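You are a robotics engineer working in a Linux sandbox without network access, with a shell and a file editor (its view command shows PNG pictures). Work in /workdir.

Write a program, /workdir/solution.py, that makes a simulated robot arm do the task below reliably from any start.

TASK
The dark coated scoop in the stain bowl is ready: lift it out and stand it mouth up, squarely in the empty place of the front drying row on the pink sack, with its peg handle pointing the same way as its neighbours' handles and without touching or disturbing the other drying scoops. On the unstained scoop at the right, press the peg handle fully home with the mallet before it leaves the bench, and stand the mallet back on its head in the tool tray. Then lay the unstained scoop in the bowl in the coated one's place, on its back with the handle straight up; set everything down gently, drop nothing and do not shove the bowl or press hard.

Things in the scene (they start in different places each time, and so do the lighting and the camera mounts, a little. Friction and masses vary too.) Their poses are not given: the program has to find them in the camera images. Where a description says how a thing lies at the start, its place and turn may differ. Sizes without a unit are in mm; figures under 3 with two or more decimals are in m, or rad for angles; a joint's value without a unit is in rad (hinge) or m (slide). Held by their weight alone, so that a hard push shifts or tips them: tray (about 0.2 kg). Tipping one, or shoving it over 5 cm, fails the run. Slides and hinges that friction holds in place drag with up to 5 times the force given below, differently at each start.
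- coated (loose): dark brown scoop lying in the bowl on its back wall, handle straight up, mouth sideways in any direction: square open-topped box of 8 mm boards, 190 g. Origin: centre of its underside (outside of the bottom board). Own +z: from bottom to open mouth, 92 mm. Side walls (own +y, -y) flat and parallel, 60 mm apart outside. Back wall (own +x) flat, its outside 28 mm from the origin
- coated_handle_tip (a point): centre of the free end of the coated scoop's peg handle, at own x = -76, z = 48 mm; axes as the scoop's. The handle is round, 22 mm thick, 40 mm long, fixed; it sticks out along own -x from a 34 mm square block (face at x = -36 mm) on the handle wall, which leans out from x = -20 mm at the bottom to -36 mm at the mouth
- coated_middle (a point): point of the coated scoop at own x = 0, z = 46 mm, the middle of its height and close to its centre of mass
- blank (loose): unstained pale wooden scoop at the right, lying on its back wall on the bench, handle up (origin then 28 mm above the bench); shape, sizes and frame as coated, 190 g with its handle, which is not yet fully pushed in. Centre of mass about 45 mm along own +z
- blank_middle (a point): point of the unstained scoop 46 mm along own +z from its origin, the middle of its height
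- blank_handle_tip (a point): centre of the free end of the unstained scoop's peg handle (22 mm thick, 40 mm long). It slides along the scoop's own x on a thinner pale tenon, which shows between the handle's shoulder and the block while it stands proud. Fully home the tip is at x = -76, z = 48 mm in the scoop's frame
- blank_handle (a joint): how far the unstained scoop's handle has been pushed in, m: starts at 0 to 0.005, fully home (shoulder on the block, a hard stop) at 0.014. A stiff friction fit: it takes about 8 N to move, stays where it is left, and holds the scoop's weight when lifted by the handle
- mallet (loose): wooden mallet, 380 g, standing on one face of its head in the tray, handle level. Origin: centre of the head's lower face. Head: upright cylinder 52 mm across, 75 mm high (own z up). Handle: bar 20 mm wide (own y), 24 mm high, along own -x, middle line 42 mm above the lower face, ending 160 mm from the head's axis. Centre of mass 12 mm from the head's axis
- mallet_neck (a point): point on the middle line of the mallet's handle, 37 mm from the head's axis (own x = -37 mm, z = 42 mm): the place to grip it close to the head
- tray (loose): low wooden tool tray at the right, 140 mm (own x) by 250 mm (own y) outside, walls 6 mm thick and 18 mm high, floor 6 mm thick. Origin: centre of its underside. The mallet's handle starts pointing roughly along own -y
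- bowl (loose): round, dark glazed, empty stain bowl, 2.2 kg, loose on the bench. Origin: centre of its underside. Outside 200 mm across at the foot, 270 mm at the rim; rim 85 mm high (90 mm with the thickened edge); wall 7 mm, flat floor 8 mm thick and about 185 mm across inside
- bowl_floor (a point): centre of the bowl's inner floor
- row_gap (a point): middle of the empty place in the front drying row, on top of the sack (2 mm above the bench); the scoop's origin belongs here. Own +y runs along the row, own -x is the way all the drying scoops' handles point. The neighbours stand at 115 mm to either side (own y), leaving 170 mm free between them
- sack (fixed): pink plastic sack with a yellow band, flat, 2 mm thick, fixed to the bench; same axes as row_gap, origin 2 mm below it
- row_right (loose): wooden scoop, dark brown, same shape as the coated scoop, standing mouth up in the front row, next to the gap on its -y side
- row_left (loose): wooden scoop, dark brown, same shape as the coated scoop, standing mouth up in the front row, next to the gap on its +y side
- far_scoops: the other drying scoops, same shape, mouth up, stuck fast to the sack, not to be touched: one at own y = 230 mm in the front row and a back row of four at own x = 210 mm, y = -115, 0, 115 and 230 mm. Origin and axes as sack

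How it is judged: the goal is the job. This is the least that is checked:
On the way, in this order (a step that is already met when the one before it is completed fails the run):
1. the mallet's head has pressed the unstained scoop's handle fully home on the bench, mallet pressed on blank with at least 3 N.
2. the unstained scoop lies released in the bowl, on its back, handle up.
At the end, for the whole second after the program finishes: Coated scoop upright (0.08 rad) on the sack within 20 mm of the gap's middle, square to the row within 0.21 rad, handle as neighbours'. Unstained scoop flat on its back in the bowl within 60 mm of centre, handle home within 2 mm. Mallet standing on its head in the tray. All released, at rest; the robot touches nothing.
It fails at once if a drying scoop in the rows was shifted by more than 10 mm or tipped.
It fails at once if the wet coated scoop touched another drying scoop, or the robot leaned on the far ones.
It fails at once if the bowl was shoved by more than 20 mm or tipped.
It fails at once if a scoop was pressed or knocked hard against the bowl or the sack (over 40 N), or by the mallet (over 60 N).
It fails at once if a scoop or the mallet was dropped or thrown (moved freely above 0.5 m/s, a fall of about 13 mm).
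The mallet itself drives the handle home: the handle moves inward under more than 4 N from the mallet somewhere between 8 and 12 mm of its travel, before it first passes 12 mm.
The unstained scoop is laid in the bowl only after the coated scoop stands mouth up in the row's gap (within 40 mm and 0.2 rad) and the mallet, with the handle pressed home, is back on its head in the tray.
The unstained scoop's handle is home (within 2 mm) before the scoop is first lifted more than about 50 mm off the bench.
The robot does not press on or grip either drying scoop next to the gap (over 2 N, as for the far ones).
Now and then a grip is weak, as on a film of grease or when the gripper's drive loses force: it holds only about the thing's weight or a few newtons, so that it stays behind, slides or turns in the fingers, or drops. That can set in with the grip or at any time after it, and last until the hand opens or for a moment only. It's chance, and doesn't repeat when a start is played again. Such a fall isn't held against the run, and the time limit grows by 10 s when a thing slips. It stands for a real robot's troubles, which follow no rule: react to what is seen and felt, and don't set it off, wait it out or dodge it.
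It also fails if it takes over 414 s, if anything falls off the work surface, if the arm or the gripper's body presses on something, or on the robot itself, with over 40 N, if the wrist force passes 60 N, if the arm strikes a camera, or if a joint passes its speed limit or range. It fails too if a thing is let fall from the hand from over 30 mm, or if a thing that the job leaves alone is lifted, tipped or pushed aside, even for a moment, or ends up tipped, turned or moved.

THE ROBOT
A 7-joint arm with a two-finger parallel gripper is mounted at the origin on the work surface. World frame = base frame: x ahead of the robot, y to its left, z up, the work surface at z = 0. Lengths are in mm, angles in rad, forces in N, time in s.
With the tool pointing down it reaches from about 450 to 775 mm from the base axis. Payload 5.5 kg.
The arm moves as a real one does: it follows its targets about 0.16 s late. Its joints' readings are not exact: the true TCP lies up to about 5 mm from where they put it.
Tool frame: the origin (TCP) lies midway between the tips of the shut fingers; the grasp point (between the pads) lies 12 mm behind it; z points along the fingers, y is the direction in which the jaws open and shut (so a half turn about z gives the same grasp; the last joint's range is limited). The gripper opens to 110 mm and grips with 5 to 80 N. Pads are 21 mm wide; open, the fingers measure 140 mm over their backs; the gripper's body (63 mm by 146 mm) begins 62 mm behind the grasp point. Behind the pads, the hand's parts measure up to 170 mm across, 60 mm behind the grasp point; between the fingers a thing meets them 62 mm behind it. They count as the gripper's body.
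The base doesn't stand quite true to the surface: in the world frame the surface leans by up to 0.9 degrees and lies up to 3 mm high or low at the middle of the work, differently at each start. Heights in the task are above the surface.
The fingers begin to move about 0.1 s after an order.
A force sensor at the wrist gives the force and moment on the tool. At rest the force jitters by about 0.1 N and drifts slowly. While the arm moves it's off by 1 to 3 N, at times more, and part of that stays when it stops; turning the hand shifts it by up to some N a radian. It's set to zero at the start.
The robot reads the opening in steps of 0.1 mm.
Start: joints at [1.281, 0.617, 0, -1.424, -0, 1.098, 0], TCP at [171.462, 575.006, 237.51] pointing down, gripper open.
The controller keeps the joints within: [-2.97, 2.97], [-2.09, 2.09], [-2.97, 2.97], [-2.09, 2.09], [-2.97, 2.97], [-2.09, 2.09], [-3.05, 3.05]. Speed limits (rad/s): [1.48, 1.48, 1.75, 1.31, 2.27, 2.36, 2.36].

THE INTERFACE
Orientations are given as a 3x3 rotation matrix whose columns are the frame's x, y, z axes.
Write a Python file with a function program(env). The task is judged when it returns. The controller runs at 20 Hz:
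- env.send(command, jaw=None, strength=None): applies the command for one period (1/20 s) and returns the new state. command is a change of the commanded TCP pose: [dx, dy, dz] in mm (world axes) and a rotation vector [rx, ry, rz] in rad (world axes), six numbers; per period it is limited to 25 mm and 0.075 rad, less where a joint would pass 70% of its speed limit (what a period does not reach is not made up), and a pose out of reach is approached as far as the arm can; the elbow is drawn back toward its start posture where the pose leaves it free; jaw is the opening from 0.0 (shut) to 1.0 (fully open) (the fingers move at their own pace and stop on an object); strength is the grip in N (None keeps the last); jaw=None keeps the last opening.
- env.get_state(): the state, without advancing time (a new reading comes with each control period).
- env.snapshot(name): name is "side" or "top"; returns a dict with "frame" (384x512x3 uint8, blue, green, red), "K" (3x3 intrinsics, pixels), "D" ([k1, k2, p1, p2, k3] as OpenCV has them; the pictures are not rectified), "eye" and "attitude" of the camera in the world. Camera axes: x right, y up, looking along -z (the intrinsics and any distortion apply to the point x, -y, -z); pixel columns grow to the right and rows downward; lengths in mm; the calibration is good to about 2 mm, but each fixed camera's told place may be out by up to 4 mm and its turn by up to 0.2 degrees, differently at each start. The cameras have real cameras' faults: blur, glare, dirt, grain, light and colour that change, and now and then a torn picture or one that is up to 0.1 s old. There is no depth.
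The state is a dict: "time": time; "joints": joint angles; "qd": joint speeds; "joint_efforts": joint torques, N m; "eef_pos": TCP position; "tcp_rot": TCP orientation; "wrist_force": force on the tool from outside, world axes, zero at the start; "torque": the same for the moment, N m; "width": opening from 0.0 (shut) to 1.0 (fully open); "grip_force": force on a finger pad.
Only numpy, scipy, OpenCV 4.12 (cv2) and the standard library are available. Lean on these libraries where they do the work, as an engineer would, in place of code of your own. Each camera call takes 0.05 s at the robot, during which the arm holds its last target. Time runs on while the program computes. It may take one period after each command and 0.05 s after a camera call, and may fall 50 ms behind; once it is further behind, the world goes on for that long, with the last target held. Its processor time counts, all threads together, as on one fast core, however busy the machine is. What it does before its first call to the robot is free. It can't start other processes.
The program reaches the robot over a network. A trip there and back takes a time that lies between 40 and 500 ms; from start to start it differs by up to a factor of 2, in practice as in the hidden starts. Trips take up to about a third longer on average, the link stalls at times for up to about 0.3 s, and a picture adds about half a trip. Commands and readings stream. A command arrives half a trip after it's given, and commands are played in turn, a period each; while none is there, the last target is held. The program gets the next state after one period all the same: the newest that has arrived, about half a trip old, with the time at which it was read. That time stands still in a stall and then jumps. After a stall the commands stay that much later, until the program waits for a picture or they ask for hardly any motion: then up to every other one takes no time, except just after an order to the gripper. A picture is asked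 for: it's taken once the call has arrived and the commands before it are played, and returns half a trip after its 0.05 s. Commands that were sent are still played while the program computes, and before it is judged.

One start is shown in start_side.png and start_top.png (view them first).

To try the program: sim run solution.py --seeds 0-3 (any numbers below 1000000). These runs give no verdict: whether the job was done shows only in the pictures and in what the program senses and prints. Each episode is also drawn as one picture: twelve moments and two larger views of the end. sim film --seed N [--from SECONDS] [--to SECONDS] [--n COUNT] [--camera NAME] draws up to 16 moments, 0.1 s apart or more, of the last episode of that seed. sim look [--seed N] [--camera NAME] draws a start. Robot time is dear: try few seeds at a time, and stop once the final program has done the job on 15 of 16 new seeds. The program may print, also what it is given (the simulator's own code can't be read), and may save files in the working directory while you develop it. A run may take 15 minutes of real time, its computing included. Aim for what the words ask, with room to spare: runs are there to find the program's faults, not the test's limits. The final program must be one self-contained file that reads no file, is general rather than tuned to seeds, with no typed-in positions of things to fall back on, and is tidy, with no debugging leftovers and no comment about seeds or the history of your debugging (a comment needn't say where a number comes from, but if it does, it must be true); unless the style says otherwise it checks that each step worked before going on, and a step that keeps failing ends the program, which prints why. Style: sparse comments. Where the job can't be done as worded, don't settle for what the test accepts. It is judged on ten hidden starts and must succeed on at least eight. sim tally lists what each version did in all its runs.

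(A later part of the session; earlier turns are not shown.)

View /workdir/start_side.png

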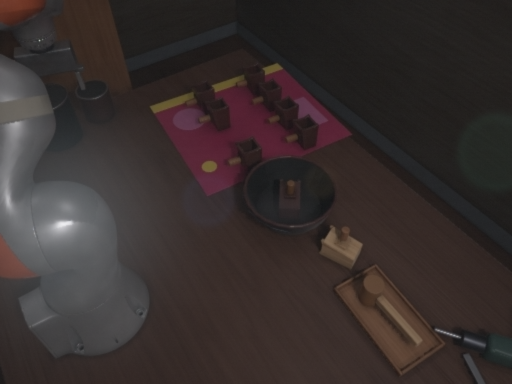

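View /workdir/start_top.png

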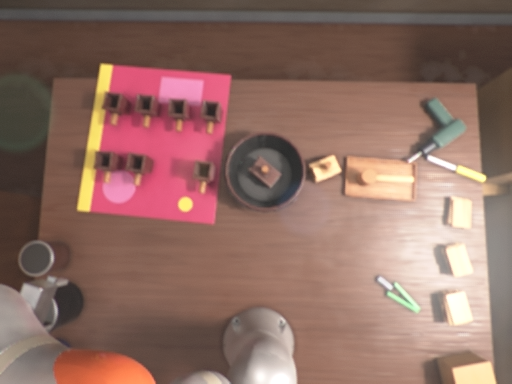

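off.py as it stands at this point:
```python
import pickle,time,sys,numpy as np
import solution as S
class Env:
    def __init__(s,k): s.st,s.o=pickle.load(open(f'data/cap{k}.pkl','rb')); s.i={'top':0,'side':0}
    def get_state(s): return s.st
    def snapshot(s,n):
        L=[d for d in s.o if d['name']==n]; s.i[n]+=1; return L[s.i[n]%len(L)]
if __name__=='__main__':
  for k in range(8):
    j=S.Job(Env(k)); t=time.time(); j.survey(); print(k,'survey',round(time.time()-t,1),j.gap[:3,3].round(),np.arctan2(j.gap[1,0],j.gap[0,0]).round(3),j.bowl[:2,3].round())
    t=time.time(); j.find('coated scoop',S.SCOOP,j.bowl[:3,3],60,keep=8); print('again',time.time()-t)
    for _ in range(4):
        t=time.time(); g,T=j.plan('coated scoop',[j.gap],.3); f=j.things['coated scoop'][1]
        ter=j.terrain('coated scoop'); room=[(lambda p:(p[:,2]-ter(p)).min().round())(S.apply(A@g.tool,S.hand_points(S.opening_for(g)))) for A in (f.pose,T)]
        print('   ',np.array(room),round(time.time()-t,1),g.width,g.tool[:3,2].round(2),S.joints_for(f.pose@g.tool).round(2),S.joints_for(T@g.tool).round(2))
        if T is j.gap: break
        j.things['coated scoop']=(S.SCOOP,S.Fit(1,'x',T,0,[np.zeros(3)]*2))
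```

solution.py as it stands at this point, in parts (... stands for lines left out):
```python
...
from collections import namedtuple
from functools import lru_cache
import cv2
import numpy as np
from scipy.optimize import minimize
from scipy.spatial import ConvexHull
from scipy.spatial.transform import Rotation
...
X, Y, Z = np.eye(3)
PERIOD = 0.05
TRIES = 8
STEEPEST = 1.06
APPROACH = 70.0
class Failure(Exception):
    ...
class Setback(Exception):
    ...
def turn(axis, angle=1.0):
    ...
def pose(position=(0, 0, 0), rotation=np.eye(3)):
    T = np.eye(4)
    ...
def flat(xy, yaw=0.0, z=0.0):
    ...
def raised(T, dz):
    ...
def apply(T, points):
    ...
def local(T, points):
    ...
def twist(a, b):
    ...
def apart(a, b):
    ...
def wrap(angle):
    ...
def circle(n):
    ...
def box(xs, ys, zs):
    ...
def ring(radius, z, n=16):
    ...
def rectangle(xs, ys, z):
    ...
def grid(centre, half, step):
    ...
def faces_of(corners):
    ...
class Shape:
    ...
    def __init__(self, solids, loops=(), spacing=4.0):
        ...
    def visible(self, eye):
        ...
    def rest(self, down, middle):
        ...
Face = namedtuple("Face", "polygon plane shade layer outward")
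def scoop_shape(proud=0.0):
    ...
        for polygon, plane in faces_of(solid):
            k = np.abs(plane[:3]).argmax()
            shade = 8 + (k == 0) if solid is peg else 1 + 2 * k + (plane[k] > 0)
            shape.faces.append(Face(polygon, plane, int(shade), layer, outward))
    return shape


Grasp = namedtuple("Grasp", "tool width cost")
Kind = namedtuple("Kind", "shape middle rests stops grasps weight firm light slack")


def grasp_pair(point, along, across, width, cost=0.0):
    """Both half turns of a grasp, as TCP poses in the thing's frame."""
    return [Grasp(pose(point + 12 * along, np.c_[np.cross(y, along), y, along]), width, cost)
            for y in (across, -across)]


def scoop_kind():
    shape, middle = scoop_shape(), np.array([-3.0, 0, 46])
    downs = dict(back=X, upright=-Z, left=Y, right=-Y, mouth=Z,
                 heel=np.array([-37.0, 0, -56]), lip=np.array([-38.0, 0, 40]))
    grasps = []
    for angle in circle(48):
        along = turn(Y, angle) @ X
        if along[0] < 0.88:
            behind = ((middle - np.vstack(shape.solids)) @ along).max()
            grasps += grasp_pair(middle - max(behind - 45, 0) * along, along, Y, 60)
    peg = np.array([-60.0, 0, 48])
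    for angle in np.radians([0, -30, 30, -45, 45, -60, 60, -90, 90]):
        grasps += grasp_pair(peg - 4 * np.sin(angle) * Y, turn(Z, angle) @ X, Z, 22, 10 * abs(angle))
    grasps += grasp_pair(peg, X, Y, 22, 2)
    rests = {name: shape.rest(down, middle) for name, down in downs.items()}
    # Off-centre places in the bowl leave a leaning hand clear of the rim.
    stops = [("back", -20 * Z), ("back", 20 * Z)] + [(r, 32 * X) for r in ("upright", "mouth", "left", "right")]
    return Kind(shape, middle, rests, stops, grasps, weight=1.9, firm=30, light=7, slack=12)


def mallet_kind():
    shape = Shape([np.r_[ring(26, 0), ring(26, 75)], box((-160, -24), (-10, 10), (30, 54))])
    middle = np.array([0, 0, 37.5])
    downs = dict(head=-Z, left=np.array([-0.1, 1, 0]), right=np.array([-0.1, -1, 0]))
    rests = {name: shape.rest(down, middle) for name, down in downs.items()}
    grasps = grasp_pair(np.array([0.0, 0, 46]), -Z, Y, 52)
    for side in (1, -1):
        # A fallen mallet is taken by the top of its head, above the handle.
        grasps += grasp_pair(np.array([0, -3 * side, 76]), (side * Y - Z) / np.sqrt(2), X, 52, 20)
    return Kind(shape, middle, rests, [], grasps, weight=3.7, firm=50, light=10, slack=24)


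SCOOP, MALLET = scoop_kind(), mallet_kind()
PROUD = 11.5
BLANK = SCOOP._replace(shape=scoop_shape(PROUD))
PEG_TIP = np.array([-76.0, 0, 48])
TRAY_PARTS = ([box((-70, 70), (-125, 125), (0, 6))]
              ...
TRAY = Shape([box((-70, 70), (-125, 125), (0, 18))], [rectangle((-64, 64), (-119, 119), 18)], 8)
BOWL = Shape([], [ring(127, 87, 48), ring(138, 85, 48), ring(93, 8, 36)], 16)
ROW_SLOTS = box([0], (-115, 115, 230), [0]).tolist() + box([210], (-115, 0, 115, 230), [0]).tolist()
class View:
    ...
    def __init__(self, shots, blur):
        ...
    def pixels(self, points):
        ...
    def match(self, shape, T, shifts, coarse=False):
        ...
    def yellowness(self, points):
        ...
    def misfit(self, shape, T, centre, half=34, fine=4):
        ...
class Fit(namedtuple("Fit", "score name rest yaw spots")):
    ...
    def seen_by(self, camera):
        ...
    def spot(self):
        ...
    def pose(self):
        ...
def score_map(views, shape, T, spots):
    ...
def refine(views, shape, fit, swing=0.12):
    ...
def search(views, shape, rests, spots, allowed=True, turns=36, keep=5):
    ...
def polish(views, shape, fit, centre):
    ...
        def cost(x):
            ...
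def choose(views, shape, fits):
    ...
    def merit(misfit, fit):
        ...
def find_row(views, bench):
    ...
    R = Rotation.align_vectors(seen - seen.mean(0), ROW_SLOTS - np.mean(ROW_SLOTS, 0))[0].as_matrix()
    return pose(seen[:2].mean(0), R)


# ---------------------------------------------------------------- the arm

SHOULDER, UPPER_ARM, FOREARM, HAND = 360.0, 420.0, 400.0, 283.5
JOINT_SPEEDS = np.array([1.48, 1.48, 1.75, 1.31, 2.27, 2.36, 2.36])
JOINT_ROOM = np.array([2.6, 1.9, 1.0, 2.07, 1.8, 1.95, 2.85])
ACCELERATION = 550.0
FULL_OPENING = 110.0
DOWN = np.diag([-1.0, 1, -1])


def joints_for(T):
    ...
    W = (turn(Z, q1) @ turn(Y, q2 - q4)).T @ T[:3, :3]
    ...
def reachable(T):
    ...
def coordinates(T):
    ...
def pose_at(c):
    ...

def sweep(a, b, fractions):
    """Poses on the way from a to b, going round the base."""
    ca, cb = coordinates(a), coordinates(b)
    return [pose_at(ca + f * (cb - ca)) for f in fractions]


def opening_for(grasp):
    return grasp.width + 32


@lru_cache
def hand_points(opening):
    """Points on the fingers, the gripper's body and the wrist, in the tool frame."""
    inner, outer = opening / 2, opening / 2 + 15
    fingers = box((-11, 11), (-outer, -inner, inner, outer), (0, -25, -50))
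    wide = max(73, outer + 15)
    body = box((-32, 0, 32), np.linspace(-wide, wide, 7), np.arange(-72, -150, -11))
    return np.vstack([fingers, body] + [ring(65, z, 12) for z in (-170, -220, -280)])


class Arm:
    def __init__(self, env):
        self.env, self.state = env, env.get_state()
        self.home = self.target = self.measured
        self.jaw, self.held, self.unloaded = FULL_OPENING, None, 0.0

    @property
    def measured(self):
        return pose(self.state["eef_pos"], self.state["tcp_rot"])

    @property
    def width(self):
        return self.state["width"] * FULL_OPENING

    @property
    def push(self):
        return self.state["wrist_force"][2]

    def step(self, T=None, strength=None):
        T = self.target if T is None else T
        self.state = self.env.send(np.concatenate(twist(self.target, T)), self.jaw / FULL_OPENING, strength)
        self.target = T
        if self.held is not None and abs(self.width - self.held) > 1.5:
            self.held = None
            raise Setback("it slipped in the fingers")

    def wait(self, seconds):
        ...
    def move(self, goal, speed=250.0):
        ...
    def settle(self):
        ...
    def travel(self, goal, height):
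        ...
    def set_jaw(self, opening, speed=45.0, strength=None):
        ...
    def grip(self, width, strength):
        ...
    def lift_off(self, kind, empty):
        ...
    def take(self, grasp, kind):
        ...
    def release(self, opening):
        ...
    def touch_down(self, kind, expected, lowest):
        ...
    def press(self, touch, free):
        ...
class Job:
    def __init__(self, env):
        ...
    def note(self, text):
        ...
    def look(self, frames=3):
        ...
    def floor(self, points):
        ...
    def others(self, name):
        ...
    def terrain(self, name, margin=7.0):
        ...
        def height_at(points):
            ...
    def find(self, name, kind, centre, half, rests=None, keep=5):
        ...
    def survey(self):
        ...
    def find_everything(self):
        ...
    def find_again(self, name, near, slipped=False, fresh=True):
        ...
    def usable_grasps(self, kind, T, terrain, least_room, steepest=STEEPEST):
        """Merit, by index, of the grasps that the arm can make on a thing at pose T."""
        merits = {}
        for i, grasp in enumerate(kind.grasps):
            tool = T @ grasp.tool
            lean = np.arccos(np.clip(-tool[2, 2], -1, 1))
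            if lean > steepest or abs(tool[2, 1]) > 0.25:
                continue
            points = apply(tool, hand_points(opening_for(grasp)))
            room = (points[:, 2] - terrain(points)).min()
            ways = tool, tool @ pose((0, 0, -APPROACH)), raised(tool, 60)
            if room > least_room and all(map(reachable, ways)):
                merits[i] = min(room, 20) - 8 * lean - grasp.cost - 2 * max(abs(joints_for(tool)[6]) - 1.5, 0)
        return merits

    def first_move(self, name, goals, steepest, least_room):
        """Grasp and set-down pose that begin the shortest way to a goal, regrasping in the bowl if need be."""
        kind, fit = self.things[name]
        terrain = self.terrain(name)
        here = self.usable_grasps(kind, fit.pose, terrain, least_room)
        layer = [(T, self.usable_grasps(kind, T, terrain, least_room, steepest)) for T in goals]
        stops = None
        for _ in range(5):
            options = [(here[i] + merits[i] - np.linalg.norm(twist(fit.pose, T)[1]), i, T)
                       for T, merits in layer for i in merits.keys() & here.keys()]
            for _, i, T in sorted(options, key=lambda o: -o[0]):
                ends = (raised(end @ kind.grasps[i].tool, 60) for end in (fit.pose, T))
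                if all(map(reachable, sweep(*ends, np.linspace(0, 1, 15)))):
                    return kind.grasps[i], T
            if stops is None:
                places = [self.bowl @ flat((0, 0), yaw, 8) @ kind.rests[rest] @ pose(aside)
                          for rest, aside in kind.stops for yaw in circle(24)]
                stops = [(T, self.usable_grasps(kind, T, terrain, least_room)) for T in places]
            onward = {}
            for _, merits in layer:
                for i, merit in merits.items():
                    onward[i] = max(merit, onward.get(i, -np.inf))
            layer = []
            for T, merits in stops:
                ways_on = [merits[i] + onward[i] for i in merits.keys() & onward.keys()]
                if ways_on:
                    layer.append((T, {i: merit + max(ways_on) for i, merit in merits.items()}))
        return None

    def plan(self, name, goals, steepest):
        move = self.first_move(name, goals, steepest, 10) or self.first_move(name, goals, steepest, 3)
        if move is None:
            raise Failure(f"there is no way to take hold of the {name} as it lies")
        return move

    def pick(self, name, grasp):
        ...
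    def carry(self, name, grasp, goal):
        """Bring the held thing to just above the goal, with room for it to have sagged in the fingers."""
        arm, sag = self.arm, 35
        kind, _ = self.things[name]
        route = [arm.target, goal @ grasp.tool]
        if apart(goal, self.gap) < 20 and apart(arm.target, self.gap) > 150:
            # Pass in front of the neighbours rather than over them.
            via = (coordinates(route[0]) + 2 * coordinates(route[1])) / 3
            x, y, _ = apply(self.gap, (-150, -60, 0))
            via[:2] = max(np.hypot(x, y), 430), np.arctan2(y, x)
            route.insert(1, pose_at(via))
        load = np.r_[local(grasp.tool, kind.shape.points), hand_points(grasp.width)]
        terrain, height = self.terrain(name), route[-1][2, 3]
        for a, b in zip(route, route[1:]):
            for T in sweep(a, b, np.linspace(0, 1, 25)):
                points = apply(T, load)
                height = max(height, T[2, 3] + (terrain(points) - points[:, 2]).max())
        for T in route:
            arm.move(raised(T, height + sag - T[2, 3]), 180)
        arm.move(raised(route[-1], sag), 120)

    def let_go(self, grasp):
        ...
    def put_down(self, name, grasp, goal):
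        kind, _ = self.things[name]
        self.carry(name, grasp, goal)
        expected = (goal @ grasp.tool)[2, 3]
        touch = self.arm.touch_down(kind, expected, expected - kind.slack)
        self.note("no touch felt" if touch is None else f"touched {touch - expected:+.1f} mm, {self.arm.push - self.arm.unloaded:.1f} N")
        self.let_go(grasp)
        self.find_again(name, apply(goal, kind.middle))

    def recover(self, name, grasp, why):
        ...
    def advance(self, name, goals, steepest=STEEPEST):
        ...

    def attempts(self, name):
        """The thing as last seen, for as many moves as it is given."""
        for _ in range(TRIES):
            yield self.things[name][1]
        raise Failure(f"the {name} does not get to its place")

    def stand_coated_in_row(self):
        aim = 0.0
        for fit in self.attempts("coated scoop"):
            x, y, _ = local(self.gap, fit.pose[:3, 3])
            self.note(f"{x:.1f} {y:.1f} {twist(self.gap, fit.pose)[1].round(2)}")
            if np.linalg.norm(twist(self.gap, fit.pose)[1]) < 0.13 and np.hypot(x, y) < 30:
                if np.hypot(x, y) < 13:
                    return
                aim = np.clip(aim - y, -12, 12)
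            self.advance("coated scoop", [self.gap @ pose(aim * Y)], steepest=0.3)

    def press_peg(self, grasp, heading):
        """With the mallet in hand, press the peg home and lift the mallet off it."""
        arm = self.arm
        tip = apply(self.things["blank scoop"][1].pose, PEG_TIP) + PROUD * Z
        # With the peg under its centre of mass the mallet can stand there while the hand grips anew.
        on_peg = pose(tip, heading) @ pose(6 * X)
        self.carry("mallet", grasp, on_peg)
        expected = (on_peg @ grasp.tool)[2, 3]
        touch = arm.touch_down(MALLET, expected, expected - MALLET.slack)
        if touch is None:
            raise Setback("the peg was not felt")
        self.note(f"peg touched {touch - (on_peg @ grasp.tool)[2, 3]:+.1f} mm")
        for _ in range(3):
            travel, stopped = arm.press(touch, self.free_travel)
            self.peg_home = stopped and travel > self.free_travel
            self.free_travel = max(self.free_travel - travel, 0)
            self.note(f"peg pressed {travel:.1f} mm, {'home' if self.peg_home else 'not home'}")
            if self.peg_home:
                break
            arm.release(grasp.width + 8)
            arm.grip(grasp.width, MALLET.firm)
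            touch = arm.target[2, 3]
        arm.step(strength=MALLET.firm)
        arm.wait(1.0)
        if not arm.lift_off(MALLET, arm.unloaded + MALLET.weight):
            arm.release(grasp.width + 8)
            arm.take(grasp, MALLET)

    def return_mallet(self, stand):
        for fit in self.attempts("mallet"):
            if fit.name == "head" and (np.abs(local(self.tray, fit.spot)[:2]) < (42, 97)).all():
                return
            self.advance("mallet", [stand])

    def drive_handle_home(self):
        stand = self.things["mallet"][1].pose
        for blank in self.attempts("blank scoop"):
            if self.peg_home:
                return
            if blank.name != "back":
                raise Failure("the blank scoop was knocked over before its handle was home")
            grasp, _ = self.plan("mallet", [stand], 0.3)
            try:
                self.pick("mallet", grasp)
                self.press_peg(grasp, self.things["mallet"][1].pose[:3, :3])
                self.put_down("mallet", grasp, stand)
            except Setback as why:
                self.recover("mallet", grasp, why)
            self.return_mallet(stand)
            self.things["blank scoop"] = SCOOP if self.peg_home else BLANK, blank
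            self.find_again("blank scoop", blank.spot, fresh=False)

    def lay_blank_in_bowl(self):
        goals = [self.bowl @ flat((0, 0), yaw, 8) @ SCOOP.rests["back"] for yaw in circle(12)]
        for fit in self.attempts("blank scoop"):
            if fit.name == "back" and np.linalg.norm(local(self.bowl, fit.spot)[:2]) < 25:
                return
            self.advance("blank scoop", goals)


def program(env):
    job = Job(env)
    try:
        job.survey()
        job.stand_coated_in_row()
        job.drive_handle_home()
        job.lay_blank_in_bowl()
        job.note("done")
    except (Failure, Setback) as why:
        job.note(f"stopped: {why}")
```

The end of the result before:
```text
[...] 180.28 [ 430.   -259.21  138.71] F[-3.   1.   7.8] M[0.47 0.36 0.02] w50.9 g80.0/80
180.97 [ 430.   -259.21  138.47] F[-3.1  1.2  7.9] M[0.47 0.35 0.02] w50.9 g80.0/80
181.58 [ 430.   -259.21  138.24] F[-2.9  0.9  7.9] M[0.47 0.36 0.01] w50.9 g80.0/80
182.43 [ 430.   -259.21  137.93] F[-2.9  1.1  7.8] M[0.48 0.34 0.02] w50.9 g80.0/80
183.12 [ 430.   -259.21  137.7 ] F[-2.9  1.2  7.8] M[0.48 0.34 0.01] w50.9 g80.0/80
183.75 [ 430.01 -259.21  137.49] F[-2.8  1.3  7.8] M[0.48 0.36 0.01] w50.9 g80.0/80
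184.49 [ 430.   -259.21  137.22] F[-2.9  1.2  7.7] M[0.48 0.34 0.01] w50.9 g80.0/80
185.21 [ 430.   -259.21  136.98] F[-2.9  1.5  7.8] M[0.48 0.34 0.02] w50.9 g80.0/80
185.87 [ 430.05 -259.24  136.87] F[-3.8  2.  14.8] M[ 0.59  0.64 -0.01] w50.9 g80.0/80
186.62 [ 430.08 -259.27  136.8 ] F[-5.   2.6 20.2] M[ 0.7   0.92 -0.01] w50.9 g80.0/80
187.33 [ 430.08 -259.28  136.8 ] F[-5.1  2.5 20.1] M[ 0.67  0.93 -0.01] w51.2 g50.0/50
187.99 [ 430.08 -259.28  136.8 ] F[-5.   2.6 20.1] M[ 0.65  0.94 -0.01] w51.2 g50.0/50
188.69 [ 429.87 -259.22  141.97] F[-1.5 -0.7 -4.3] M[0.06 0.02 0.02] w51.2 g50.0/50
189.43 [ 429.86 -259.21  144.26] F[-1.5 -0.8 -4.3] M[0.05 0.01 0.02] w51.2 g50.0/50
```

```bash
cd /workdir; python3 - <<'E'
s=open('solution.py').read()
def rep(a,b):
    global s
    assert s.count(a)==1,(s.count(a),a); s=s.replace(a,b)
def between(a,b,new):
    global s
    i=s.index(a); j=s.index(b,i); s=s[:i]+new+s[j:]
rep("1.0, 2.07,","1.0, 2.05,")
rep('''class Arm:
    def __init__(self, env):
        self.env, self.state = env, env.get_state()
''','''class Arm:
    """The arm, with its poses in the cameras' frame: its own readings plus `offset`."""

    def __init__(self, env):
        self.env, self.state, self.offset = env, env.get_state(), np.zeros(3)
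''')
rep('pose(self.state["eef_pos"], ','pose(self.state["eef_pos"] + self.offset, ')
rep('''    def step(self, T=None''','''    def recalibrate(self, shift):
        self.offset = self.offset + shift
        self.target, self.home = pose(shift) @ self.target, pose(shift) @ self.home

    def step(self, T=None''')
rep('''        self.find_again(name, apply(goal, kind.middle))
''','''        seen = self.find_again(name, apply(goal, kind.middle)).pose
        # The jaws centre what they hold, so an error seen along them lies between the cameras and the arm.
        meant, found = goal @ grasp.tool, seen @ grasp.tool
        shift, rotation = twist(meant, found)
        if np.linalg.norm(shift) < 20 and np.linalg.norm(rotation) < 0.15:
            across = meant[:3, 1] * (1, 1, 0)
            self.arm.recalibrate(0.7 * (shift @ across) * across)
            self.note(f"err {shift.round(1)} offset {self.arm.offset.round(1)}")
''')
between("        aim = 0.0\n","    def press_peg",'''        for fit in self.attempts("coated scoop"):
            shift, rotation = twist(self.gap, fit.pose)
            if np.linalg.norm(shift) < 13 and np.linalg.norm(rotation) < 0.13:
                self.note(f"the coated scoop stands {np.linalg.norm(shift):.0f} mm from the gap's middle")
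                return
            self.advance("coated scoop", [self.gap], steepest=0.3)

''')
rep("apart(goal, self.gap) < 20 and","apart(goal, self.gap) < 1 and")
open('solution.py','w').write(s)
E
cat > inject.py <<'E'

# test only: (stages, thing, nth carry, seconds into the carry)
_CFG=__CFG__
_carry=Job.carry
def _c(self,name,grasp,goal):
    e=self.env; st,th,n,dt=_CFG['%.0f_%.0f'%tuple(e.shots[0]['eye'][:2])]
    if name==th:
        e.n=getattr(e,'n',0)+1
        if e.n==n: e.drop=len(e.log)+int(dt*20); e.w=grasp.width
    _carry(self,name,grasp,goal)
Job.carry=_c
_send=_Env.send
def _s(s,c,jaw=None,strength=None):
    if 0<=len(s.log)-getattr(s,'drop',1e9)<7:
        w=s.e.get_state()['width']; st=_send(s,c,(s.w+3)/110,strength); s.st=dict(st,width=s.w/110); return s.st
    st=_send(s,c,jaw,strength)
    if 0<=len(s.log)-getattr(s,'drop',1e9)<30 and st['width']*110>s.w: st=dict(st,width=(s.w-.5)/110)
    return st
_Env.send=_s
def _wrap(stage,letter):
    f=getattr(Job,stage)
    def g(self):
        if letter in _CFG['%.0f_%.0f'%tuple(self.env.shots[0]['eye'][:2])][0]: f(self)
        elif letter=='c': pass
    setattr(Job,stage,g)
_wrap('stand_coated_in_row','c');_wrap('drive_handle_home','m');_wrap('lay_blank_in_bowl','b')
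E
cat > inj.sh <<'E'
(cat solution.py wrap.py; sed "s/__CFG__/$2/" inject.py) > dev.py; sim run dev.py --seeds $1
E
time sh inj.sh 0-3 "{'347_-7':('c','coated scoop',2,3.2),'364_25':('c','coated scoop',1,3.0),'341_-17':('m','mallet',1,2.0),'355_-13':('cmb','blank scoop',1,2.3)}"
```

```text
seed 0: ran (198.51 s, 11.42 s of it while the program computed)
  peaks (forces smoothed over 0.04 s; joint_speed as a share of its limit): {'wrist_N': 15.49, 'joint_speed': 0.58}
  printed:
       7.1 s  coated scoop: back at [563.   7.], turned -1.92, match 0.65
       7.3 s  mallet: head at [ 551. -368.], turned 1.38, match 0.92
       8.4 s  blank scoop: back at [ 539. -192.], turned -0.44, match 0.78
      35.9 s  touched +3.0 mm, 17.4 N
      48.4 s  coated scoop: upright at [571. -15.], turned -1.32, match 0.64
      48.4 s  err [-0.   5.3 -0. ] offset [0.9 0.2 0. ]
      66.5 s  coated scoop: it slipped in the fingers
      78.1 s  coated scoop: right at [342. 208.], turned -1.00, match 0.63
     102.6 s  touched +10.5 mm, 17.2 N
     115.7 s  coated scoop: back at [584.  22.], turned -2.37, match 0.62
     115.7 s  err [ 6.3 -2.7  0. ] offset [2.2 1.5 0. ]
     144.7 s  touched +3.5 mm, 16.3 N
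     157.0 s  coated scoop: upright at [562. -19.], turned -1.57, match 0.68
     157.0 s  err [-1.4  2.6  0. ] offset [1.2 1.5 0. ]
     184.9 s  touched +3.0 mm, 17.0 N
     196.9 s  coated scoop: upright at [579. 335.], turned -0.19, match 0.49
     196.9 s  err [0.9 4.1 0. ] offset [1.6 4.4 0. ]
     196.9 s  the coated scoop stands 4 mm from the gap's middle
     196.9 s  done
    /workdir/logs/12_347_-7.pkl
seed 1: ran (85.8 s, 9.08 s of it while the program computed)
  peaks (forces smoothed over 0.04 s; joint_speed as a share of its limit): {'wrist_N': 17.18, 'joint_speed': 0.51}
  printed:
       8.1 s  coated scoop: back at [628.   8.], turned -1.75, match 0.61
       8.3 s  mallet: head at [ 618. -234.], turned 1.55, match 0.96
       9.6 s  blank scoop: back at [ 463. -370.], turned 1.39, match 0.78
      28.3 s  coated scoop: it slipped in the fingers
      44.1 s  coated scoop: upright at [634. -21.], turned -1.57, match 0.61
      72.5 s  touched +3.9 mm, 19.2 N
      84.3 s  coated scoop: upright at [568. 372.], turned 0.11, match 0.54
      84.3 s  err [2.7 5.1 0. ] offset [-0.4  3.2  0. ]
      84.3 s  the coated scoop stands 6 mm from the gap's middle
      84.3 s  done
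    /workdir/logs/10_364_25.pkl
seed 2: ran (43.18 s, 4.95 s of it while the program computed)
  peaks (forces smoothed over 0.04 s; joint_speed as a share of its limit): {'wrist_N': 4.94, 'joint_speed': 0.45}
  printed:
       7.9 s  coated scoop: back at [647.   7.], turned 2.94, match 0.61
       8.1 s  mallet: head at [ 662. -251.], turned 0.82, match 0.85
       9.3 s  blank scoop: back at [ 485. -180.], turned 0.16, match 0.71
      28.1 s  mallet: it slipped in the fingers
      41.6 s  mallet: head at [ 550. -184.], turned 0.91, match 0.99
      41.6 s  stopped: there is no way to take hold of the mallet as it lies
    /workdir/logs/9_341_-17.pkl
seed 3: ran (195.72 s, 11.93 s of it while the program computed)
  peaks (forces smoothed over 0.04 s; joint_speed as a share of its limit): {'wrist_N': 23.54, 'joint_speed': 0.55}
  printed:
       7.1 s  coated scoop: back at [453. -71.], turned -1.18, match 0.75
       7.2 s  mallet: head at [ 617. -299.], turned 1.53, match 0.95
       8.6 s  blank scoop: back at [ 383. -331.], turned -2.68, match 0.72
      35.1 s  touched +5.2 mm, 7.3 N
      47.8 s  coated scoop: upright at [ 467. -101.], turned -1.32, match 0.66
      47.8 s  err [ 1.9 -0.9 -0. ] offset [1.1 0.3 0. ]
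      75.5 s  touched +2.6 mm, 17.4 N
      86.6 s  coated scoop: upright at [484. 239.], turned 0.04, match 0.54
      86.6 s  err [-1.6  1.9  0. ] offset [1.  1.7 0. ]
      86.6 s  the coated scoop stands 3 mm from the gap's middle
     116.1 s  peg touched -5.4 mm
    press 11.931926015338647 9.84706840821346 24.231917273198874
     129.4 s  peg pressed 9.8 mm, home
     145.5 s  touched +0.5 mm, 24.7 N
     159.7 s  mallet: head at [ 620. -300.], turned 1.51, match 0.93
     159.7 s  err [ 2.8 -0.8  0. ] offset [3.  1.6 0. ]
     160.4 s  blank scoop: back at [ 383. -331.], turned -2.68, match 0.74
     179.4 s  blank scoop: it slipped in the fingers
     193.2 s  blank scoop: right at [417. -67.], turned -1.28, match 0.74
     194.1 s  stopped: there is no way to take hold of the blank scoop as it lies
    /workdir/logs/11_355_-13.pkl
seed 0 drawn, picture: /workdir/pics/film_23_0.png
seed 1 drawn, picture: /workdir/pics/film_23_1.png
seed 2 drawn, picture: /workdir/pics/film_23_2.png
seed 3 drawn, picture: /workdir/pics/film_23_3.png
4 run

real	3m25.798s
user	0m0.055s
sys	0m0.004s
```

```bash
cd /workdir; python3 - <<'E'
import cv2,numpy as np
cv2.imwrite('z.png',np.vstack([cv2.imread(f'pics/film_23_{k}.png')[675:] for k in (0,2,3)]))
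E
```

View /workdir/z.png

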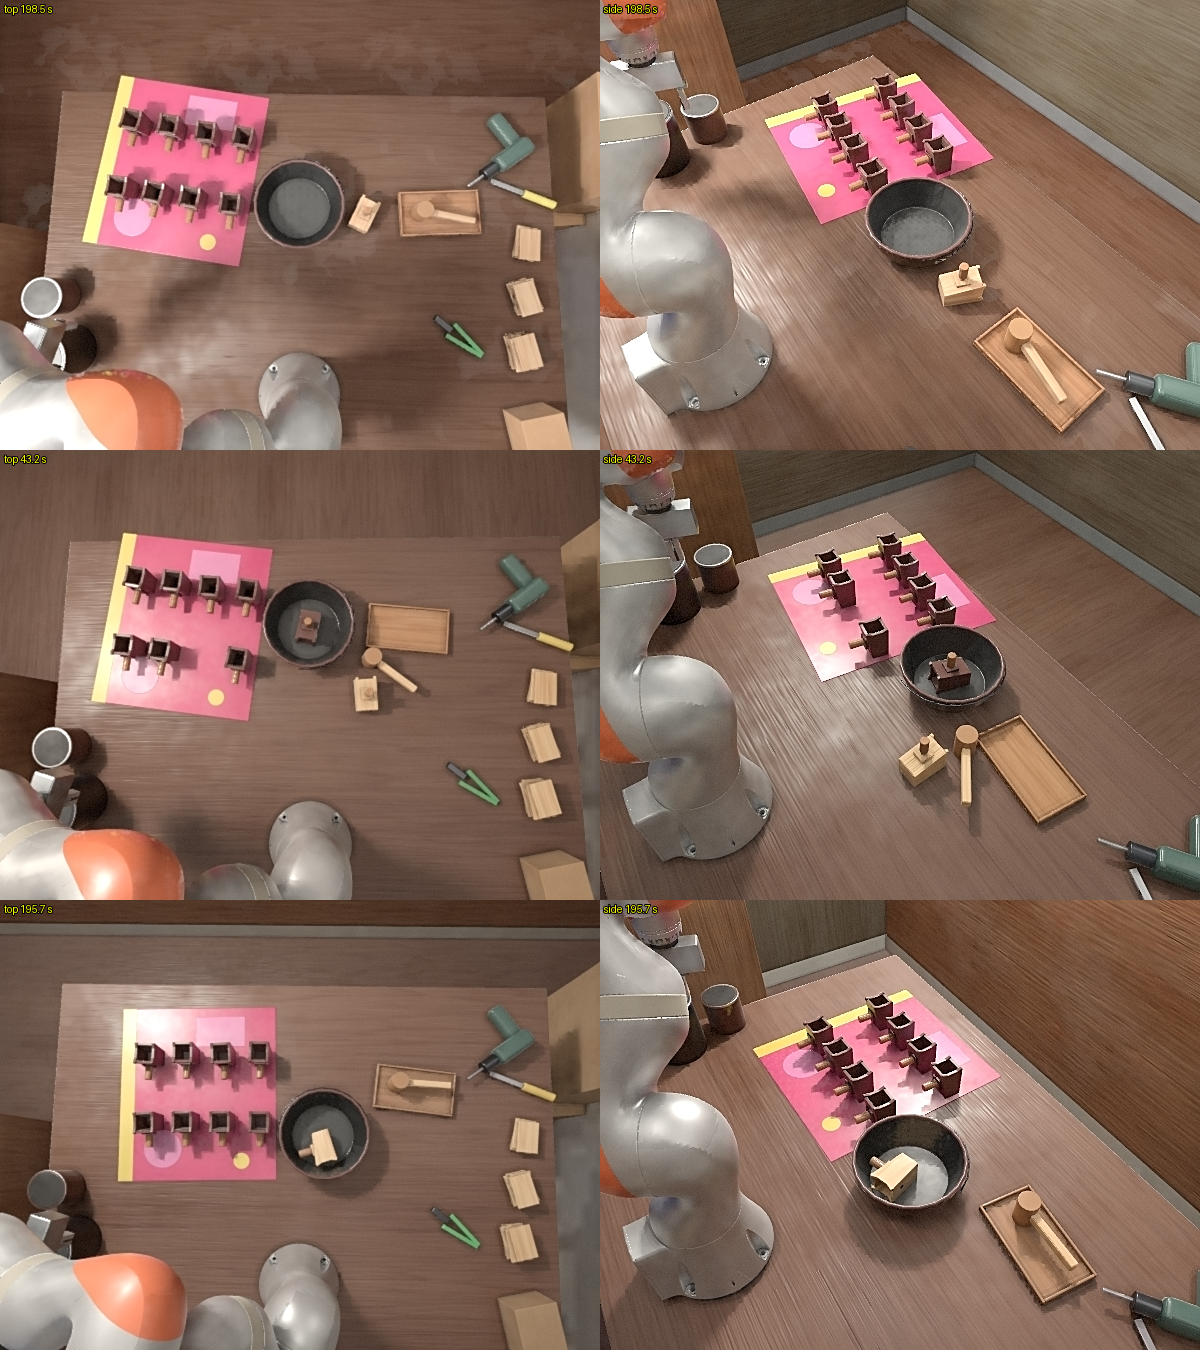

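```bash
cd /workdir; python3 - <<'E'
s=open('solution.py').read()
def rep(a,b):
    global s
    assert s.count(a)==1,(s.count(a),a); s=s.replace(a,b)
def between(a,b,new):
    global s
    i=s.index(a); j=s.index(b,i); s=s[:i]+new+s[j:]
rep('"tool width cost"','"tool width opening cost"')
rep("along]), width, cost)","along]), width, width + 32, cost)")
between("def opening_for","@lru_cache","")
s=s.replace("opening_for(grasp)","grasp.opening")
rep('''    grasps += grasp_pair(peg, X, Y, 22, 2)
''','''    grasps += grasp_pair(peg, X, Y, 22, 2)
    for side in (Y, -Y):
        # Fallen on its side, it is taken across the back and handle walls, clear of the peg.
        for angle in np.radians([0, 15, 30, 45, 60]):
            c, s = np.cos(angle), np.sin(angle)
            grasps += grasp_pair((-4, 0, 81) - 12 * side, c * side - s * Z, X, 63, 10)
            grasps += grasp_pair((2, 0, 15) - 12 * side, c * side + s * Z, X, 53, 10)
''')
between("    grasps = grasp_pair(np.array([0.0, 0, 46])","    for side in (1, -1):",'''    grasps = grasp_pair(46 * Z, -Z, Y, 52)
    for along in (turn(Y, angle) @ -Z for angle in (-0.6, -0.3, 0, 0.3, 0.6)):
        grasps += grasp_pair(62 * Z, along, Y, 52, 25) + grasp_pair(np.array([-50.0, 0, 44]), along, Y, 20, 30)
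    for angle in (-0.6, 0.6):
        grasps += grasp_pair(62 * Z, -Z, turn(Z, angle) @ Y, 52, 25)
''')
rep("def first_move(self, name, goals, steepest, least_room):","def first_move(self, name, goals, steepest, tight):")
rep('''        terrain = self.terrain(name)
        here =''','''        terrain, least_room = self.terrain(name), 10
        if tight:
            terrain, least_room = self.terrain(name, 5), 4
            kind = kind._replace(grasps=[g._replace(opening=g.width + 20) for g in kind.grasps])
        here =''')
rep("steepest, 10) or self.first_move(name, goals, steepest, 3)","steepest, False) or self.first_move(name, goals, steepest, True)")
rep('''            grasp, _ = self.plan("mallet", [stand], 0.3)
''','''            grasp, _ = self.plan("mallet", [stand], 0.05)
''')
open('solution.py','w').write(s)
E
cat > mc.py <<'E'
from off import *
from multiprocessing import Pool
def run(k):
    rng=np.random.default_rng(k); j=S.Job(Env(k)); j.note=lambda t:None; j.survey(); out=[]
    base=dict(j.things); stand=base['mallet'][1].pose
    for name,K,where in (('coated scoop',S.SCOOP,'bowl'),('coated scoop',S.SCOOP,'sack'),('blank scoop',S.SCOOP,'bowl'),('blank scoop',S.SCOOP,'bench'),('mallet',S.MALLET,'bench')):
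      for rest in K.rests:
       if rest in('left','lip') : continue
       for rep in range(3 if name=='mallet' else 1):
        j.things={n:v for n,v in base.items() if n!='coated scoop'}; ter=j.terrain(name,1)
        while 1:
            c={'bowl':j.bowl[:3,3],'sack':S.apply(j.gap,(-110,-60,0)),'bench':(base['blank scoop'][1].spot+(stand[:3,3] if name=='mallet' else j.bowl[:3,3]))/2}[where]
            p=c+rng.uniform(-1,1,3)*(45 if where=='bowl' else 100); p[2]=j.floor(p)
            f=S.Fit(1,rest,K.rests[rest],rng.uniform(0,6.3),[p,p]); pts=S.apply(f.pose,K.shape.points)
            if (np.where(ter(pts)>8.5,ter(pts),0)<=pts[:,2]+1).all(): break
        goals={'coated scoop':[j.gap],'mallet':[stand],'blank scoop':[j.bowl@S.flat((0,0),y,8)@S.SCOOP.rests['back'] for y in S.circle(12)]}[name]
        j.things[name]=(K,f); t=time.time()
        try:
            for n in range(1,7):
                g,T=j.plan(name,goals,.3 if name[0]=='c' else 1.06)
                if any(T is G for G in goals): break
                j.things[name]=(K,S.Fit(1,'x',T,0,[np.zeros(3)]*2))
        except S.Failure: n='x'
        out.append((name,where,rest,str(n),time.time()-t))
    return out
R={}
for o in Pool(4).map(run,range(8)):
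    for a,b,c,n,t in o: R.setdefault((a,b,c),[]).append((n,t))
for k,v in R.items(): print(k,''.join(x[0] for x in v),round(max(x[1] for x in v),1))
E
time OMP_NUM_THREADS=1 python3 mc.py
```

```text
('coated scoop', 'bowl', 'back') 33333322 1.5
('coated scoop', 'bowl', 'upright') 21121121 1.0
('coated scoop', 'bowl', 'right') 44444234 3.5
('coated scoop', 'bowl', 'mouth') 55454455 3.4
('coated scoop', 'bowl', 'heel') 11111111 0.1
('coated scoop', 'sack', 'back') 22323222 1.3
('coated scoop', 'sack', 'upright') 11111111 0.1
('coated scoop', 'sack', 'right') 23354333 5.3
('coated scoop', 'sack', 'mouth') 54344355 4.0
('coated scoop', 'sack', 'heel') 11111121 0.7
('blank scoop', 'bowl', 'back') 11111111 0.2
('blank scoop', 'bowl', 'upright') 22222222 1.2
('blank scoop', 'bowl', 'right') 22222222 3.5
('blank scoop', 'bowl', 'mouth') 22222222 1.2
('blank scoop', 'bowl', 'heel') 22222222 1.5
('blank scoop', 'bench', 'back') 11111111 0.2
('blank scoop', 'bench', 'upright') 21222222 1.2
('blank scoop', 'bench', 'right') 21121221 2.2
('blank scoop', 'bench', 'mouth') 22222122 1.0
('blank scoop', 'bench', 'heel') x222x222 1.4
('mallet', 'bench', 'head') 111111111111111111111111 0.1
('mallet', 'bench', 'right') xxxxxxxxxxxxxxxxxxxxxxxx 0.2

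real	1m3.155s
user	3m39.338s
sys	0m1.611s
```

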